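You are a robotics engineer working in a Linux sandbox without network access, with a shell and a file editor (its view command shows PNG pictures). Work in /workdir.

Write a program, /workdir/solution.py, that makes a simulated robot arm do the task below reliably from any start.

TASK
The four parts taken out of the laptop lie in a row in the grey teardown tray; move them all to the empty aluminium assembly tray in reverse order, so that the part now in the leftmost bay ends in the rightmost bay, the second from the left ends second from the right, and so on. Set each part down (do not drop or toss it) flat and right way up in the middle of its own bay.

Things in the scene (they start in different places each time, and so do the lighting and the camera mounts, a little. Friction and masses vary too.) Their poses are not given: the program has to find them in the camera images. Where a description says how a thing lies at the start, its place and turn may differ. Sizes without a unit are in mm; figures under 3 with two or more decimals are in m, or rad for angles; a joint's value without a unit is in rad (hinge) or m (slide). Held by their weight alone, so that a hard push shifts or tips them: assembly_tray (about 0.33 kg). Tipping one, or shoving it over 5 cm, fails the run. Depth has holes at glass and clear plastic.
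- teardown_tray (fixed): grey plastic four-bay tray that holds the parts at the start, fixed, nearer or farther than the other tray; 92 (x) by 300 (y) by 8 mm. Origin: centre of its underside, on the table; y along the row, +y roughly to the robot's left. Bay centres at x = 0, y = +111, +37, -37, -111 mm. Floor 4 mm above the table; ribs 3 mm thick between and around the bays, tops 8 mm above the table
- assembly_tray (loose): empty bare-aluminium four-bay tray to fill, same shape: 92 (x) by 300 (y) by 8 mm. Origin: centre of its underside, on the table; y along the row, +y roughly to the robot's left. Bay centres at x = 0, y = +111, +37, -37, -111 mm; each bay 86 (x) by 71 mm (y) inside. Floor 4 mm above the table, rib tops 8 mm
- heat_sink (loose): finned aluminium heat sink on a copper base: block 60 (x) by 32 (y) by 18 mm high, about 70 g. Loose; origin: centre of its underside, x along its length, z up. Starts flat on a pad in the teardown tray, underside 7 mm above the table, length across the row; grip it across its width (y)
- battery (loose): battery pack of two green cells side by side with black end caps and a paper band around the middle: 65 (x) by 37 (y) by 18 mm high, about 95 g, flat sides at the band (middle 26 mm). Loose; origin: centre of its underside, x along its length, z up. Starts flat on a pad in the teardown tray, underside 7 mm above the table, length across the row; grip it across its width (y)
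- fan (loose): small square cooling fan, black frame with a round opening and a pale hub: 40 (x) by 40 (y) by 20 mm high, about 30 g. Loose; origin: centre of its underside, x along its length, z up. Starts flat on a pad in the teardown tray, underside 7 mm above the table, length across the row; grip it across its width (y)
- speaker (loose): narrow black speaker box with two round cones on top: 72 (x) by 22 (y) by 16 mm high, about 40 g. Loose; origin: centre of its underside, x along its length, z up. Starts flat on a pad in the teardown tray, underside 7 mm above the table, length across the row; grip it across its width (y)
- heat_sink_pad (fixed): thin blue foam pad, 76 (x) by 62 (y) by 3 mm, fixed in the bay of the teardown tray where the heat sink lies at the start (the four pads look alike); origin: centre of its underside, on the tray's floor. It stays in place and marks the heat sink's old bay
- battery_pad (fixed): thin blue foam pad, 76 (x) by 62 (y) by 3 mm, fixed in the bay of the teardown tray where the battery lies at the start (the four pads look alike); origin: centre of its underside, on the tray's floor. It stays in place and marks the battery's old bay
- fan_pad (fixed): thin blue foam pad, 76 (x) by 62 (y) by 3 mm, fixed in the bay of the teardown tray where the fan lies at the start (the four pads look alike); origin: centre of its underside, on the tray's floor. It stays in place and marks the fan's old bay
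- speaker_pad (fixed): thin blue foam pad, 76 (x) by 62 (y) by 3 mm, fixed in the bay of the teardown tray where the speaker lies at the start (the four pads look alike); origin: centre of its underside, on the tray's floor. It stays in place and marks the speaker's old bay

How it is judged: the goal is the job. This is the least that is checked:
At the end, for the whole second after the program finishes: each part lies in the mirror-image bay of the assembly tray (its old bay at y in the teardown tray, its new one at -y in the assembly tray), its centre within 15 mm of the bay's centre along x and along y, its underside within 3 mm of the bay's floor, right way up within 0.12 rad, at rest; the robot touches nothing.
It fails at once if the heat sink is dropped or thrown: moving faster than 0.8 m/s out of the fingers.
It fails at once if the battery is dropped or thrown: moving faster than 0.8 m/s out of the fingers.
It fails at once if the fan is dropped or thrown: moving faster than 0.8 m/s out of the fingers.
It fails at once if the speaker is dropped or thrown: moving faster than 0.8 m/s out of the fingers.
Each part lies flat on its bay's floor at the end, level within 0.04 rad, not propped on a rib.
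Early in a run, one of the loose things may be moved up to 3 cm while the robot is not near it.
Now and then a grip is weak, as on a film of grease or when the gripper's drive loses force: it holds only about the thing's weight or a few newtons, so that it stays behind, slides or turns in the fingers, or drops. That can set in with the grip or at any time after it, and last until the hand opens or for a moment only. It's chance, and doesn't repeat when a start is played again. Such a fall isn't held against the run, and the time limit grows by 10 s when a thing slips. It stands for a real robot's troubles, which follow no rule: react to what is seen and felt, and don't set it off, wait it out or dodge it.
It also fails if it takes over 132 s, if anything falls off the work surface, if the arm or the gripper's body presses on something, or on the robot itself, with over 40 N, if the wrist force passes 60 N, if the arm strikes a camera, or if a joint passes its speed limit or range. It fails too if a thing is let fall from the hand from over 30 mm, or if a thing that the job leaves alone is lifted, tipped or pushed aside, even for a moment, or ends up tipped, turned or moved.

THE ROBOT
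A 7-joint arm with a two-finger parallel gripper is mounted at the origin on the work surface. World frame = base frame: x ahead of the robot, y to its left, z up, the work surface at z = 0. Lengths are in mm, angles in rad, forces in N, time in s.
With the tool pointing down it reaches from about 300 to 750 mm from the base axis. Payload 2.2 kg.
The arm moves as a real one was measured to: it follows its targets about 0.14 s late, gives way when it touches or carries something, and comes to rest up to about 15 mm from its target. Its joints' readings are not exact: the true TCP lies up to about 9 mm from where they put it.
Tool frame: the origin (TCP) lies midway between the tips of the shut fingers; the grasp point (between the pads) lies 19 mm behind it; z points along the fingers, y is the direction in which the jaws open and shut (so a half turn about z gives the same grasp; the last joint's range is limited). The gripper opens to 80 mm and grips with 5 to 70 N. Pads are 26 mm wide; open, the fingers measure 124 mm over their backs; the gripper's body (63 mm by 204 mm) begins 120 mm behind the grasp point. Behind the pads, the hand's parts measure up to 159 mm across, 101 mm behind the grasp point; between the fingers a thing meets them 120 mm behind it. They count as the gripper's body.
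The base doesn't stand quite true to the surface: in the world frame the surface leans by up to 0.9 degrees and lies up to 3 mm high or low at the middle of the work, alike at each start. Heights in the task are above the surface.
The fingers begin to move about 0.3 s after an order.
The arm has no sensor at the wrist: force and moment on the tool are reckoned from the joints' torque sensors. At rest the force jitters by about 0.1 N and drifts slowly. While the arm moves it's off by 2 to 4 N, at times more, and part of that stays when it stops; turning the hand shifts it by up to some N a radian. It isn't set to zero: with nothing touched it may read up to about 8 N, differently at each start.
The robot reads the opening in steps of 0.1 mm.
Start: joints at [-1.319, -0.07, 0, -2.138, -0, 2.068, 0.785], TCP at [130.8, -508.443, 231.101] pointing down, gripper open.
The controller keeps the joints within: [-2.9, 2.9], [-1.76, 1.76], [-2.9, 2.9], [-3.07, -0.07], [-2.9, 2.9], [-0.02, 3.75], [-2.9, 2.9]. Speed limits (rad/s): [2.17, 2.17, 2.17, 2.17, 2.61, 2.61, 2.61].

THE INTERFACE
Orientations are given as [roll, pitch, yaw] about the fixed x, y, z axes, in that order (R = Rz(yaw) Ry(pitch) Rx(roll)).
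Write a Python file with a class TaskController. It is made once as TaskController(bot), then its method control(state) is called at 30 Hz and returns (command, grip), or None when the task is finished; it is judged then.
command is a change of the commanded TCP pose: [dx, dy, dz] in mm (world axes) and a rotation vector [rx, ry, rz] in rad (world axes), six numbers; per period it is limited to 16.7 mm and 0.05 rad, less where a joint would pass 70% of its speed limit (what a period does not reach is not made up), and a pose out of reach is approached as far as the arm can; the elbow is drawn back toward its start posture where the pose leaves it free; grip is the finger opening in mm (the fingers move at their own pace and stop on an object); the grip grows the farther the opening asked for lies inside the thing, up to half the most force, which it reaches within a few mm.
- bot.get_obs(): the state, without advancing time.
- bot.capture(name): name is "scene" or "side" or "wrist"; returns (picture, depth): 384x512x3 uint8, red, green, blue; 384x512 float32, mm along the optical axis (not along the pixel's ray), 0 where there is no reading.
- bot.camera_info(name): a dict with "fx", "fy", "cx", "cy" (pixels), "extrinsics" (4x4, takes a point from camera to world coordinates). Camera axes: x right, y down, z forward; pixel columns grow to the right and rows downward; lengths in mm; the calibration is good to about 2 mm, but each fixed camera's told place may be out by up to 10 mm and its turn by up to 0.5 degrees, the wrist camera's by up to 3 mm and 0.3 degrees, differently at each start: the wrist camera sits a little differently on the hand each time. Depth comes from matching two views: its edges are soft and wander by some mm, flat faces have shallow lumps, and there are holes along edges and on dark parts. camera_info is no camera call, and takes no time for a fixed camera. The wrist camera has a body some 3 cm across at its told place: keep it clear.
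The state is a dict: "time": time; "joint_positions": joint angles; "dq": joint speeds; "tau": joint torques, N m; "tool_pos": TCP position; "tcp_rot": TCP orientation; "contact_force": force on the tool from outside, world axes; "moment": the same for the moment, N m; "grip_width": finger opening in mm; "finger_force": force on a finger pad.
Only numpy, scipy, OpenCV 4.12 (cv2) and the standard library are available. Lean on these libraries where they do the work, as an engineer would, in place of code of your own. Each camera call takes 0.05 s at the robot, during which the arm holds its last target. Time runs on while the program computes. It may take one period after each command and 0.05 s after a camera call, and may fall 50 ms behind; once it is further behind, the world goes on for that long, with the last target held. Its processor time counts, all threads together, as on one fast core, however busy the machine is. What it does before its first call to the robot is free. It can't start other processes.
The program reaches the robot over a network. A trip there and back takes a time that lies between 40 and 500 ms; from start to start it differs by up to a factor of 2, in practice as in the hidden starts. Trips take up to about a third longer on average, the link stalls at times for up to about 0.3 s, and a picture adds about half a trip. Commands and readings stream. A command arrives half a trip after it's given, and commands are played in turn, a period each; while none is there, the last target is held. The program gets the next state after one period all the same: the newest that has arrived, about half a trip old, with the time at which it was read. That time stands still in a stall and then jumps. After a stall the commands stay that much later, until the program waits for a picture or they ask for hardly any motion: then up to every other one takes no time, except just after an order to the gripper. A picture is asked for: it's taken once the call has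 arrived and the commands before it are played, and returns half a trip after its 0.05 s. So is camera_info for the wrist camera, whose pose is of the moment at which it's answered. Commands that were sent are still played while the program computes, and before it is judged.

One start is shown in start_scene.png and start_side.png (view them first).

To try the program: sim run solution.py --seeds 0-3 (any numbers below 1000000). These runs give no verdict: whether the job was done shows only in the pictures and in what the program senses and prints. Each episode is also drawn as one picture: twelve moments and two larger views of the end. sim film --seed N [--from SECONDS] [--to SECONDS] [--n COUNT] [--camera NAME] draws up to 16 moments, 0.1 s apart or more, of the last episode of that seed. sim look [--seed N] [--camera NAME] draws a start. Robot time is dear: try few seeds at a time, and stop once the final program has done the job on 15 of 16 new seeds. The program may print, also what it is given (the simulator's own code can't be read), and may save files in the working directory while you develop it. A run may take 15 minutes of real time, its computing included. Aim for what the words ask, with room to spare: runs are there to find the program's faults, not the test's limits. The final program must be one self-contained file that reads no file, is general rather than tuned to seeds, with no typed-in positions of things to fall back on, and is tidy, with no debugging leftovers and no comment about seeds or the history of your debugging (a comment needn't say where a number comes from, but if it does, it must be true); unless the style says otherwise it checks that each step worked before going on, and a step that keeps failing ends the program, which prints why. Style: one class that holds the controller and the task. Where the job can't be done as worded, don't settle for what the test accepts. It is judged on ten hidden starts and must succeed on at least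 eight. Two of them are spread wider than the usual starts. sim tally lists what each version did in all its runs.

View /workdir/start_scene.png

View /workdir/start_side.png

```bash
cd /workdir; ls -la; sim --help; sim run --help; sim look --help; sim film --help; nproc
```

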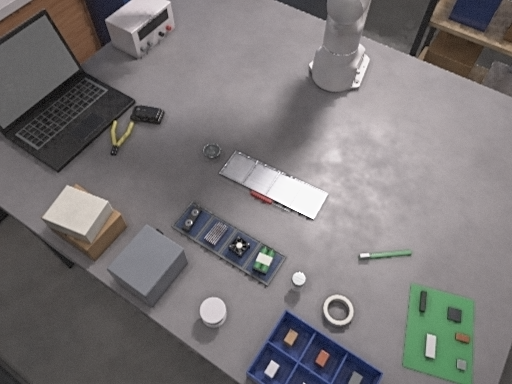

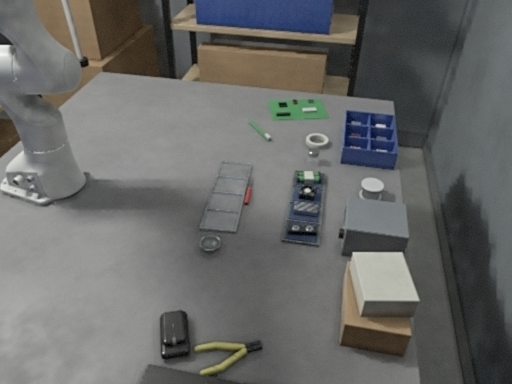

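```text
total 524
drwxr-xr-x  3 agent agent   4096 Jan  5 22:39 .
drwxr-xr-x 23 root  root    4096 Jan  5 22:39 ..
drwxr-xr-x  2 agent agent   4096 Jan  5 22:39 pics
-rw-r--r--  1 agent agent 278454 Jan  1  1970 start_scene.png
-rw-r--r--  1 agent agent 242821 Jan  1  1970 start_side.png
usage: sim [-h] {run,look,film,tally} ...

positional arguments:
  {run,look,film,tally}

options:
  -h, --help            show this help message and exit
usage: sim run [-h] [--seeds SEEDS] [--film] program

positional arguments:
  program

options:
  -h, --help     show this help message and exit
  --seeds SEEDS
  --film
usage: sim look [-h] [--seed SEED] [--camera CAMERA]

options:
  -h, --help       show this help message and exit
  --seed SEED
  --camera CAMERA
usage: sim film [-h] [--seed SEED] [--from START] [--to STOP] [--n N]
                [--camera CAMERA]

options:
  -h, --help       show this help message and exit
  --seed SEED
  --from START
  --to STOP
  --n N
  --camera CAMERA
4
```

```bash
cd /workdir; for s in 0 1 2 3 4 5; do sim look --seed $s; done; sim look --seed 0 --camera wrist; ls pics; python3 -c "import matplotlib; print(1)"
```

```text
picture: /workdir/pics/look_1.png
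picture: /workdir/pics/look_2.png
picture: /workdir/pics/look_3.png
picture: /workdir/pics/look_4.png
picture: /workdir/pics/look_5.png
picture: /workdir/pics/look_6.png
picture: /workdir/pics/look_7.png
look_1.png
look_2.png
look_3.png
look_4.png
look_5.png
look_6.png
look_7.png
Traceback (most recent call last):
  File "<string>", line 1, in <module>
    import matplotlib; print(1)
    ^^^^^^^^^^^^^^^^^
ModuleNotFoundError: No module named 'matplotlib'
```

```bash
cd /workdir; python3 -c "
import cv2,numpy as np
im=[cv2.imread(f'pics/look_{i}.png') for i in range(1,8)]
print([i.shape for i in im])
cv2.imwrite('m.png',np.vstack([np.hstack(im[:3]),np.hstack(im[3:6])]))"
```

View /workdir/m.png

View /workdir/pics/look_7.png

```text
[(384, 512, 3), (384, 512, 3), (384, 512, 3), (384, 512, 3), (384, 512, 3), (384, 512, 3), (384, 512, 3)]
```

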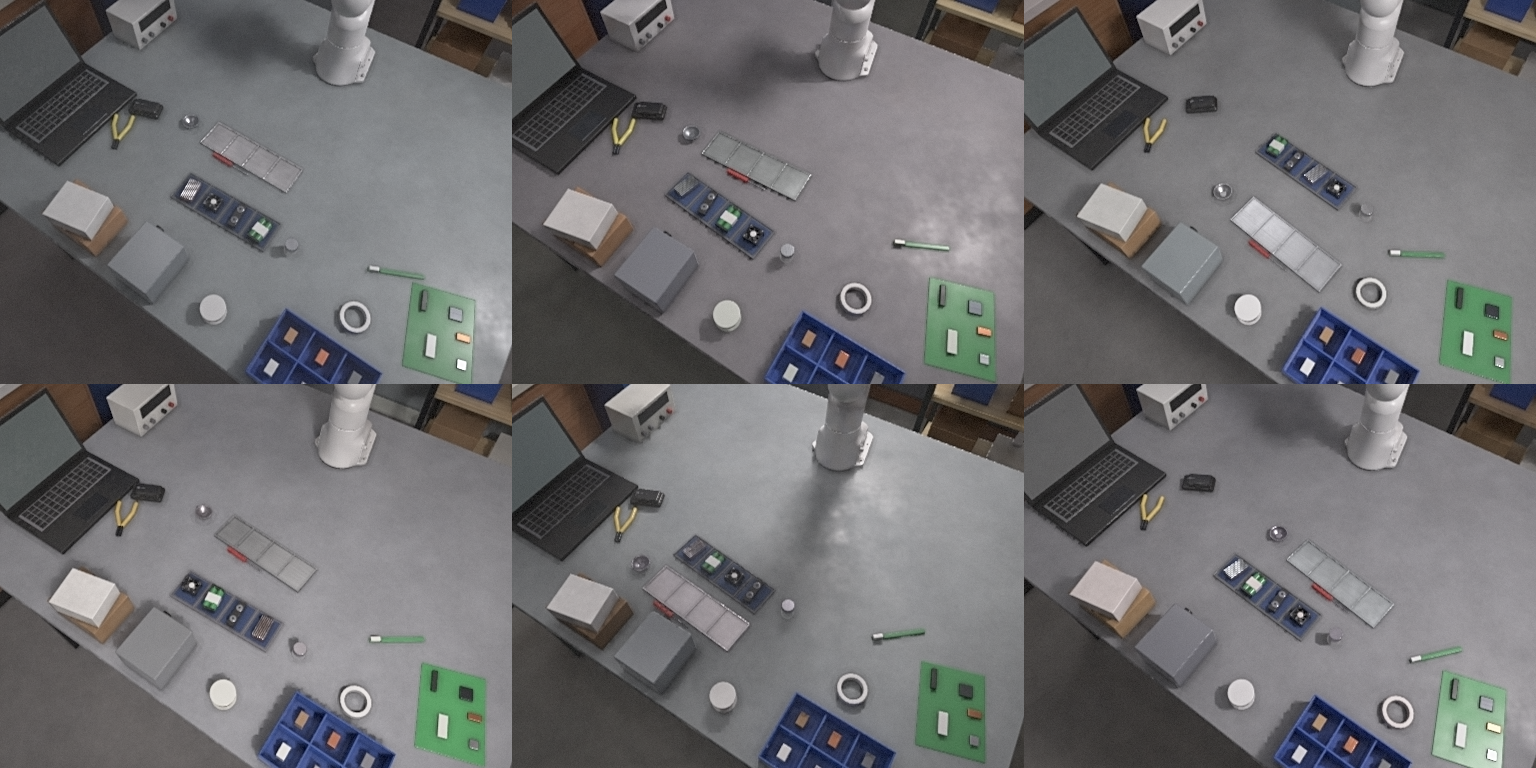

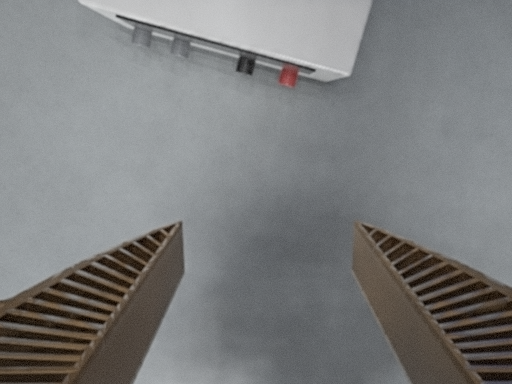

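```bash
mkdir -p /workdir/d; cd /workdir; cat > ex1.py <<'E'
import numpy as np, pickle, time
from scipy.spatial.transform import Rotation as Ro
class TaskController:
    def __init__(s,bot):
        s.bot=bot; s.st=bot.get_obs(); print(s.st); s.g=s.run(); s.D=[]; s.L=[]
        s.p=np.array(s.st['tool_pos'],float); s.R=Ro.from_euler('xyz',s.st['tcp_rot'])
    def cap(s,n):
        im,d=s.bot.capture(n); ci=s.bot.camera_info(n); s.D.append((n,im,d,ci,s.bot.get_obs())); print(n,np.round(ci['extrinsics'],3).tolist(),ci['fx'],ci['cx'],ci['cy'],s.st['time'],s.st['tool_pos'],s.st['tcp_rot'],s.p)
    def mv(s,p,R,T):
        p0=s.p.copy(); rv=(R*s.R.inv()).as_rotvec(); n=int(T*30); a=0
        for i in range(1,n+1):
            u=i/n; b=u**3*(10-15*u+6*u*u)
            s.p=p0+(np.array(p)-p0)*b
            yield np.r_[(np.array(p)-p0)*(b-a),rv*(b-a)]; a=b
        s.R=R
        for i in range(35): yield np.zeros(6)
    def run(s):
        s.cap('scene'); s.cap('side')
        R=Ro.from_euler('xyz',[np.pi,0,0])
        yield from s.mv([420,-100,280],R,3); s.cap('wrist')
        yield from s.mv([480,0,250],R,1.2); s.cap('wrist')
        yield from s.mv([430,0,150],R,1.2); s.cap('wrist')
        yield from s.mv([570,0,150],R,1.2); s.cap('wrist'); s.cap('scene'); s.cap('side')
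        pickle.dump((s.D,s.L),open('/workdir/d/ex_%d.pkl'%(s.D[0][1].sum()%100000),'wb'))
    def control(s,st):
        s.st=st; s.L.append((st,s.p.copy()))
        c=next(s.g,None)
        return None if c is None else (c,80)
E
sim run ex1.py --seeds 0; ls d
```

```text
seed 0: ran (13.82 s)
  peaks (forces smoothed over 0.04 s; joint_speed as a share of its limit): {'wrist_N': 1.04, 'joint_speed': 0.33}
  printed:
    {'time': 0.0, 'joint_positions': array([-1.31900470e+00, -7.08149406e-02,  6.28433834e-05, -2.13840772e+00,
           -1.07738758e-07,  2.06784212e+00,  7.85009217e-01]), 'dq': array([-2.60292725e-03, -1.13159649e-03, -2.34321207e-03,  2.06305884e-05,
            1.14948057e-03,  3.28805718e-03,  2.37021110e-04]), 'tau': array([ -1.40304889, -28.5514118 ,  -1.44164824,  23.60058001,
             0.27475119,   2.70850811,   0.05295881]), 'tool_pos': array([ 130.80783357, -508.35265773,  231.27530541]), 'tcp_rot': array([ 3.14158811e+00, -2.49342515e-04, -1.31895118e+00]), 'contact_force': array([ 1.58864783,  0.99788654, -1.54033831]), 'moment': array([ 0.16712164, -0.19664216,  0.04484922]), 'finger_force': 0.0, 'grip_width': 80.497}
    scene [[-0.562, 0.717, -0.413, 1002.925], [0.827, 0.49, -0.274, 349.954], [0.006, -0.495, -0.869, 1043.549], [0.0, 0.0, 0.0, 1.0]] 428.1041799912535 253.70631503443545 185.0734022822323 0.0 [ 130.80783357 -508.35265773  231.27530541] [ 3.14158811e+00 -2.49342515e-04 -1.31895118e+00] [ 130.80783357 -508.35265773  231.27530541]
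    side [[0.98, 0.137, -0.143, 703.822], [0.197, -0.607, 0.77, -857.226], [0.019, -0.783, -0.622, 747.886], [0.0, 0.0, 0.0, 1.0]] 441.3287552599053 254.12185100567507 195.85747794948404 0.0 [ 130.80783357 -508.35265773  231.27530541] [ 3.14158811e+00 -2.49342515e-04 -1.31895118e+00] [ 130.80783357 -508.35265773  231.27530541]
    wrist [[0.009, -0.977, -0.212, 480.116], [-1.0, -0.01, 0.005, -98.978], [-0.007, 0.212, -0.977, 462.896], [0.0, 0.0, 0.0, 1.0]] 410.50093988093045 266.16016947488754 194.3163383454928 4.3917 [416.90426627 -98.08344851 276.81320527] [-3.13501047 -0.01147145  0.00530765] [ 420. -100.  280.]
    wrist [[0.01, -0.974, -0.225, 539.815], [-1.0, -0.013, 0.011, -0.519], [-0.013, 0.225, -0.974, 433.12], [0.0, 0.0, 0.0, 1.0]] 410.50093988093045 266.16016947488754 194.3163383454928 6.95 [474.10885159   1.37756624 247.94730569] [-3.12814202e+00  1.51296588e-03  1.00429589e-02] [480.   0. 250.]
    wrist [[0.009, -0.972, -0.235, 498.659], [-1.0, -0.012, 0.012, -0.99], [-0.014, 0.235, -0.972, 332.499], [0.0, 0.0, 0.0, 1.0]] 410.50093988093045 266.16016947488754 194.3163383454928 9.45 [430.94376083   1.17743024 147.92690575] [-3.12706558  0.01242965  0.00867695] [430.   0. 150.]
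    wrist [[0.011, -0.976, -0.217, 632.346], [-1.0, -0.014, 0.013, -0.427], [-0.016, 0.217, -0.976, 331.955], [0.0, 0.0, 0.0, 1.0]] 410.50093988093045 266.16016947488754 194.3163383454928 12.0667 [568.09305638   2.08952483 146.19835758] [-3.12495332 -0.00632336  0.01015821] [570.   0. 150.]
    scene [[-0.562, 0.717, -0.413, 1002.925], [0.827, 0.49, -0.274, 349.954], [0.006, -0.495, -0.869, 1043.549], [0.0, 0.0, 0.0, 1.0]] 428.1041799912535 253.70631503443545 185.0734022822323 12.0667 [568.09305638   2.08952483 146.19835758] [-3.12495332 -0.00632336  0.01015821] [570.   0. 150.]
    side [[0.98, 0.137, -0.143, 703.822], [0.197, -0.607, 0.77, -857.226], [0.019, -0.783, -0.622, 747.886], [0.0, 0.0, 0.0, 1.0]] 441.3287552599053 254.12185100567507 195.85747794948404 12.0667 [568.09305638   2.08952483 146.19835758] [-3.12495332 -0.00632336  0.01015821] [570.   0. 150.]
seed 0 drawn, picture: /workdir/pics/film_1_0.png
1 run
ex_80637.pkl
```

```bash
cd /workdir; cat > v.py <<'E'
import pickle,numpy as np,cv2,sys
D,L=pickle.load(open(sys.argv[1],'rb'))
rows=[]
for n,im,d,ci,st in D[:6]:
    v,u=np.mgrid[:384,:512]; E=np.array(ci['extrinsics'])
    P=np.dstack([(u-ci['cx'])/ci['fx']*d,(v-ci['cy'])/ci['fy']*d,d])@E[:3,:3].T+E[:3,3]
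    h=cv2.applyColorMap(np.clip((P[...,2]+15)*5,0,255).astype('u1'),cv2.COLORMAP_TURBO); h[d==0]=0
    rows.append(np.vstack([im[...,::-1],h]))
cv2.imwrite('m.png',np.vstack([np.hstack(rows[:3]),np.hstack(rows[3:])]))
for st,p in L[::6]: print(round(st['time'],2),p.round(1),(st['tool_pos']-p).round(1),st['contact_force'].round(1))
E
python3 v.py d/ex_80637.pkl
```

View /workdir/m.png

```text
0.0 [ 130.8 -508.4  231.3] [0. 0. 0.] [ 1.6  1.  -1.5]
0.42 [ 131.6 -507.3  231.4] [-0.8 -1.1 -0.1] [ 1.5  0.7 -1.5]
0.62 [ 136.4 -500.5  232.2] [-5.1 -7.7 -1. ] [ 1.6  0.1 -1.7]
0.82 [ 147.6 -484.7  234.1] [-10.9 -20.2  -4.8] [ 0.7  1.4 -1.2]
1.02 [ 166.1 -458.6  237.2] [-16.3 -34.4  -9.3] [ 1.3  1.  -2.1]
1.23 [ 191.5 -422.6  241.5] [-21.9 -46.3 -10.3] [-0.6 -0.8 -2.6]
1.43 [ 222.6 -378.7  246.7] [-26.4 -54.   -9.7] [-1.5  1.  -1.9]
1.62 [ 257.4 -329.6  252.6] [-28.  -57.6  -9.2] [-2.6  1.9 -2.4]
1.82 [ 293.4 -278.7  258.7] [-28.1 -57.3  -8.8] [-3.5  0.4 -1.6]
2.02 [ 328.2 -229.6  264.5] [-26.9 -53.6  -8.2] [-4.2  1.1 -4.1]
2.23 [ 359.3 -185.7  269.8] [-24.1 -47.2  -7.7] [-7.3 -1.4 -2.1]
2.42 [ 384.8 -149.8  274.1] [-22.1 -38.2 -10.4] [-7.3 -1.9 -2.1]
2.62 [ 403.2 -123.7  277.2] [-19.8 -28.3  -9. ] [-8.5 -2.4 -3.5]
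2.83 [ 414.4 -107.8  279.1] [-16.  -18.1  -4.3] [-8.7 -3.6 -0.8]
3.02 [ 419.2 -101.1  279.9] [-9.8 -8.3 -2.8] [-8.  -3.8 -3.8]
3.23 [ 420. -100.  280.] [-4.5 -1.  -3.4] [-8.8 -4.1 -0.9]
3.42 [ 420. -100.  280.] [-2.7  1.3 -3.6] [-10.   -4.2  -2.4]
3.62 [ 420. -100.  280.] [-2.6  1.8 -3.4] [-10.6  -3.6  -2.7]
3.83 [ 420. -100.  280.] [-2.7  1.9 -3.1] [-10.   -3.8  -2.9]
4.03 [ 420. -100.  280.] [-2.8  2.  -3.1] [-10.3  -2.9  -2.4]
4.22 [ 420. -100.  280.] [-3.   1.9 -3.2] [-9.3 -2.7 -2.4]
4.62 [ 420. -100.  280.] [-3.2  2.  -3.2] [-9.9 -3.6 -2.8]
4.82 [423.2 -94.6 278.4] [-6.4 -3.1 -1.7] [-9.8 -3.9 -2.8]
5.02 [435.2 -74.7 272.4] [-16.6 -17.1   3. ] [-10.1  -4.1  -2.9]
5.22 [453.1 -44.8 263.4] [-25.2 -28.5   7.4] [-9.  -4.7 -0.6]
5.42 [469.8 -17.1 255.1] [-24.7 -26.6   6.9] [-10.5  -4.8  -2.3]
5.62 [478.7  -2.2 250.6] [-17.3 -12.6   2.2] [-10.1  -3.6  -2.4]
5.82 [480.   0. 250.] [-9.  -0.1 -2.6] [-9.8 -2.2 -2.9]
6.02 [480.   0. 250.] [-6.2  2.2 -3.5] [-8.8 -3.6 -2.7]
6.22 [480.   0. 250.] [-5.9  1.2 -2.9] [-8.  -3.7 -3.3]
6.42 [480.   0. 250.] [-5.9  1.2 -2.5] [-8.2 -3.4 -3.2]
6.62 [480.   0. 250.] [-5.9  1.4 -2.2] [-8.5 -3.1 -2.8]
6.82 [480.   0. 250.] [-5.9  1.4 -2. ] [-8.7 -2.7 -3.1]
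7.19 [479.9   0.  249.8] [-5.9  1.5 -2. ] [-8.9 -2.3 -2.8]
7.39 [476.2   0.  242.4] [-2.2  1.5  5.3] [-8.6 -2.7 -2.8]
7.59 [465.1   0.  220.2] [ 8.8  1.7 22.8] [-7.6 -2.5 -1.9]
7.79 [449.8   0.  189.7] [17.   1.6 31.4] [-8.3 -2.8 -1.4]
7.99 [436.7   0.  163.5] [16.3  1.4 25.3] [-8.7 -3.8 -2.1]
8.19 [430.6   0.  151.2] [ 8.2  1.3 10.3] [-8.6 -4.4 -2.5]
8.39 [430.   0. 150.] [ 1.3  1.3 -1.2] [-10.   -3.5  -2.1]
8.59 [430.   0. 150.] [ 0.8  1.3 -2.3] [-8.7 -3.4 -1.8]
8.79 [430.   0. 150.] [ 0.9  1.2 -2.2] [-8.8 -3.6 -1.8]
8.99 [430.   0. 150.] [ 0.9  1.2 -2.2] [-8.9 -3.6 -1.6]
9.19 [430.   0. 150.] [ 0.9  1.2 -2.1] [-9.1 -4.  -1.6]
9.39 [430.   0. 150.] [ 0.9  1.2 -2.1] [-9.  -3.7 -1.6]
9.8 [430.7   0.  150. ] [ 0.2  1.2 -2. ] [-9.  -4.4 -1.7]
10.0 [444.5   0.  150. ] [-13.    1.1  -1.9] [-9.9 -5.4 -1.7]
10.2 [478.5   0.  150. ] [-40.1   0.8   0.4] [-11.2  -4.4  -4. ]
10.4 [521.5   0.  150. ] [-53.7   1.2   5.5] [-8.9 -2.5 -1.9]
10.6 [555.5   0.  150. ] [-44.1   1.6   5.4] [-9.1 -4.2 -1.8]
10.8 [569.3   0.  150. ] [-21.7   1.8   0.5] [-8.  -3.5 -2.3]
11.0 [570.   0. 150.] [-4.7  2.  -3.9] [-8.1 -3.2 -4. ]
11.2 [570.   0. 150.] [-2.   2.2 -4.1] [-10.2  -4.2  -3.9]
11.4 [570.   0. 150.] [-1.9  2.4 -3.8] [-11.2  -4.3  -3.9]
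11.6 [570.   0. 150.] [-1.9  2.3 -3.8] [-11.   -4.   -3.8]
11.8 [570.   0. 150.] [-1.9  2.2 -3.8] [-10.4  -4.   -3.8]
12.0 [570.   0. 150.] [-1.9  2.1 -3.8] [-10.1  -4.1  -4. ]
```

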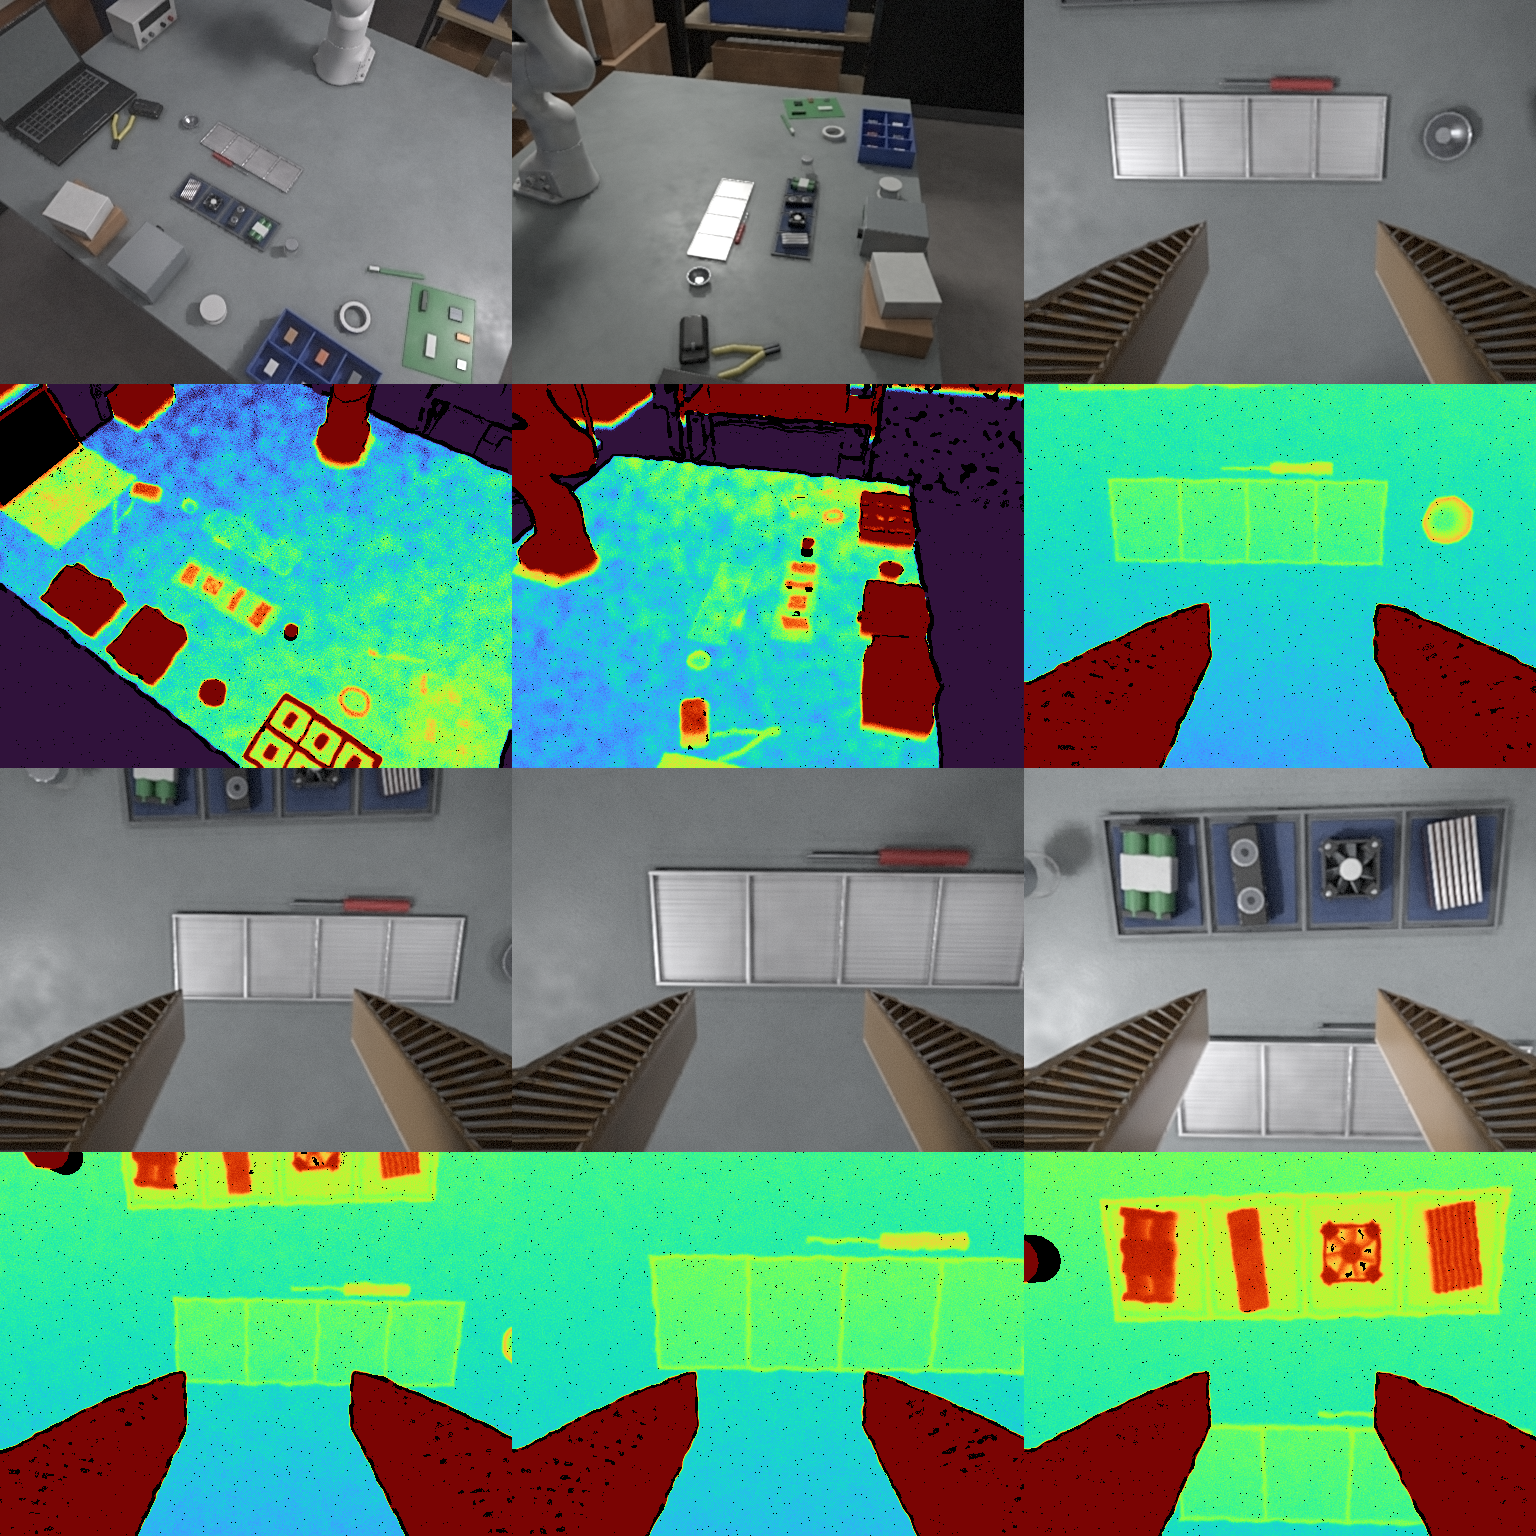

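```bash
cd /workdir; sim run ex1.py --seeds 2,4 | grep -v '^    ' ; cat > v2.py <<'E'
import pickle,numpy as np,cv2,sys,glob
from scipy.spatial.transform import Rotation as Ro
np.set_printoptions(suppress=True,precision=3,linewidth=150)
rows=[]
for f in sorted(glob.glob('d/ex_*')):
  D,L=pickle.load(open(f,'rb')); print(f, L[-1][0]['time'])
  for n,im,d,ci,st in D[2:6]:
    v,u=np.mgrid[:384,:512]; E=np.array(ci['extrinsics'])
    P=np.dstack([(u-ci['cx'])/ci['fx']*d,(v-ci['cy'])/ci['fy']*d,d])@E[:3,:3].T+E[:3,3]
    R=Ro.from_euler('xyz',st['tcp_rot']).as_matrix()
    P=P[d>0]; T=(P-st['tool_pos'])@R
    Q=P[abs(P[:,2])<20]; A=np.c_[Q[:,:2]-[520,0],np.ones(len(Q))]; k=np.ones(len(Q),bool)
    for t in (5,3,2,1.5,1.5): c=np.linalg.lstsq(A[k],Q[k,2],rcond=None)[0]; r=Q[:,2]-A@c; k=abs(r)<t
    print((E[:3,3]-st['tool_pos'])@R,Ro.from_matrix(R.T@E[:3,:3]).as_euler('xyz'),c,r[k].std())
  F=T[T[:,2]<20]
  for z in (2,0,-2,-4,-6,-10,-15,-20,-30,-40,-60):
    o=[]
    for s in(-1,1):
      G=F[(abs(F[:,2]-z)<1)&(F[:,1]*s>0)]
      if len(G)>2:o+=[len(G),np.percentile(G[:,0],[2,50,98]).round(1),np.percentile(G[:,1],[2,98]).round(1)]
    print(z,*o)
  c=np.zeros((400,1100,3),'u1')
  for a,o in((1,350),(0,900)):
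    c[np.clip((F[:,2]*4+360).astype(int),0,399),np.clip((F[:,a]*4+o).astype(int),0,1099)]=255
    cv2.circle(c,(o,360),3,(0,0,255))
  rows.append(c)
cv2.imwrite('m.png',np.vstack(rows))
E
python3 v2.py
```

View /workdir/m.png

```text
seed 2: ran (13.68 s)
  peaks (forces smoothed over 0.04 s; joint_speed as a share of its limit): {'wrist_N': 1.05, 'joint_speed': 0.33}
  printed:
seed 4: ran (14.3 s)
  peaks (forces smoothed over 0.04 s; joint_speed as a share of its limit): {'wrist_N': 1.04, 'joint_speed': 0.33}
  printed:
seed 2 drawn, picture: /workdir/pics/film_3_2.png
seed 4 drawn, picture: /workdir/pics/film_3_4.png
2 run
d/ex_25932.pkl 12.4333
[  65.393    0.08  -185.369] [-0.225  0.     1.57 ] [ 0.018 -0.004 -0.293] 0.7152803134727267
[  65.396    0.083 -185.37 ] [-0.225  0.     1.57 ] [ 0.02  -0.003  0.508] 0.7039527098387696
[  65.396    0.075 -185.371] [-0.225  0.     1.57 ] [ 0.02  -0.002  0.863] 0.6579098010754518
[  65.395    0.079 -185.374] [-0.225  0.     1.57 ] [ 0.03  -0.013  1.449] 0.7927403814146248
2 28 [-22.6   2.3  11.7] [-81.3 -40.2] 17 [-23.1   4.5  12.1] [40.6 59.4]
0 25 [-20.9   2.7  12.3] [-87.2 -40.1] 22 [-48.9   5.8  12.5] [40.2 67. ]
-2 29 [-12.    1.1  12.4] [-51.1 -39.6] 43 [-16.4   2.3  12.8] [39.6 68.2]
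-4 47 [-15.2   6.4  12.6] [-49.  -39.2] 38 [-34.    6.2  12.9] [39.7 77.9]
-6 72 [-35.2   6.5  12.5] [-54.3 -39.1] 84 [-10.6   6.5  13. ] [39.4 58.7]
-10 80 [-18.9   4.8  12.8] [-75.5 -39. ] 84 [-25.    3.5  13. ] [39.6 62.5]
-15 119 [-16.2   8.9  13. ] [-79.4 -38.9] 103 [-16.6   9.9  13.1] [39.9 59. ]
-20 119 [-18.7   8.4  13.2] [-58.4 -39. ] 106 [-11.5   9.3  13.4] [40.1 70.9]
-30 160 [-15.5  10.5  13.4] [-65.  -39.2] 163 [-15.2  10.6  13.3] [40.  63.1]
-40 180 [-14.9  10.4  13.3] [-66.3 -39. ] 187 [-13.3  10.5  13.2] [39.9 70.2]
-60 357 [-11.5  11.6  13.3] [-69.  -38.9] 331 [-11.   11.6  13.2] [39.7 68.7]
d/ex_80637.pkl 12.0667
[  65.395    0.079 -185.371] [-0.225  0.     1.57 ] [ 0.018 -0.001  3.133] 0.7175553749279587
[  65.395    0.08  -185.371] [-0.225  0.     1.57 ] [ 0.02  -0.     3.654] 0.7063645201410167
[  65.397    0.078 -185.372] [-0.225  0.     1.57 ] [0.021 0.    4.181] 0.6668873359644245
[  65.397    0.079 -185.368] [-0.225  0.     1.57 ] [ 0.015 -0.     4.332] 0.7198392956742379
2 14 [-15.8  -1.3   8.7] [-51.  -39.9] 17 [-40.1  -6.6   7.8] [42.2 90.9]
0 16 [-50.8  -1.    8.9] [-103.   -39.3] 25 [-36.5  -9.1   8.5] [42.  81.6]
-2 31 [-24.2   0.6   9.4] [-94.4 -39.3] 15 [-43.9   3.5   9.3] [41.4 58.3]
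-4 24 [-17.   -0.9  10.4] [-76.4 -39.1] 34 [-35.6   0.9  10.1] [ 41.1 101.6]
-6 28 [-30.6   3.6  10.7] [-78.2 -38.5] 43 [-23.7  -2.9  10.4] [41.  66.2]
-10 73 [-19.2   4.8  10.9] [-48.3 -38.3] 87 [-23.3   3.   10.7] [40.6 58.7]
-15 94 [-19.5   5.4  11.1] [-62.6 -38.4] 97 [-15.1   6.2  10.9] [40.7 76.9]
-20 118 [-13.    5.3  10.5] [-63.6 -38.5] 107 [-14.9   7.7  11. ] [40.6 56.8]
-30 142 [-18.6   6.6  10.8] [-59.6 -38.3] 142 [-16.8   5.7  10.8] [40.7 74.8]
-40 221 [-18.4   8.2  11. ] [-76.5 -38.2] 239 [-14.5   8.4  11.2] [40.8 73.8]
-60 321 [-14.    9.4  11.1] [-69.8 -38.1] 364 [-14.    9.3  11.2] [40.8 69.7]
d/ex_88942.pkl 11.975
[  65.395    0.08  -185.368] [-0.225  0.001  1.571] [ 0.019 -0.007  2.762] 0.7167166227374017
[  65.394    0.082 -185.379] [-0.225  0.001  1.57 ] [ 0.021 -0.006  3.769] 0.7038387283690508
[  65.396    0.08  -185.37 ] [-0.225  0.     1.57 ] [ 0.021 -0.005  3.914] 0.6608870045527278
[  65.393    0.072 -185.367] [-0.225  0.     1.57 ] [0.036 0.    3.087] 0.8442731522284662
2 18 [-12.4  -4.    7.9] [-81.9 -39.7] 15 [-36.    1.3   8.5] [41.8 66.9]
0 21 [-18.9  -1.7   8.4] [-60.4 -39.3] 16 [-29.4  -0.7   8.8] [41.5 61.6]
-2 21 [-6.6  4.4  9.4] [-76.6 -39.1] 24 [-47.7  -7.1   9.2] [41.2 59.4]
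-4 27 [-28.6   1.8   9.6] [-83.6 -38.7] 35 [-16.6   1.    9.8] [40.6 75. ]
-6 45 [-24.3   3.   10.1] [-50.2 -38.4] 36 [-32.3   3.1  10.2] [40.3 68. ]
-10 74 [-18.3   3.4  10.1] [-58.1 -38.3] 90 [-17.5   4.5  10.4] [40.1 59. ]
-15 106 [-17.2   6.7  10.3] [-51.2 -38.4] 119 [-17.4   6.4  10.1] [40.3 59.8]
-20 102 [-14.4   5.2  11.1] [-53.5 -38.2] 113 [-19.3   6.7  10.1] [40.2 66.6]
-30 146 [-17.6   6.8  10.2] [-63.9 -38.4] 132 [-12.3   7.1  10.2] [40.4 73.1]
-40 231 [-16.3   7.6  10.4] [-66.  -38.5] 218 [-19.7   8.   10.4] [40.3 64.2]
-60 363 [-13.4   8.8  10.6] [-68.2 -38.6] 353 [-12.7   8.6  10.6] [40.1 70.5]
```

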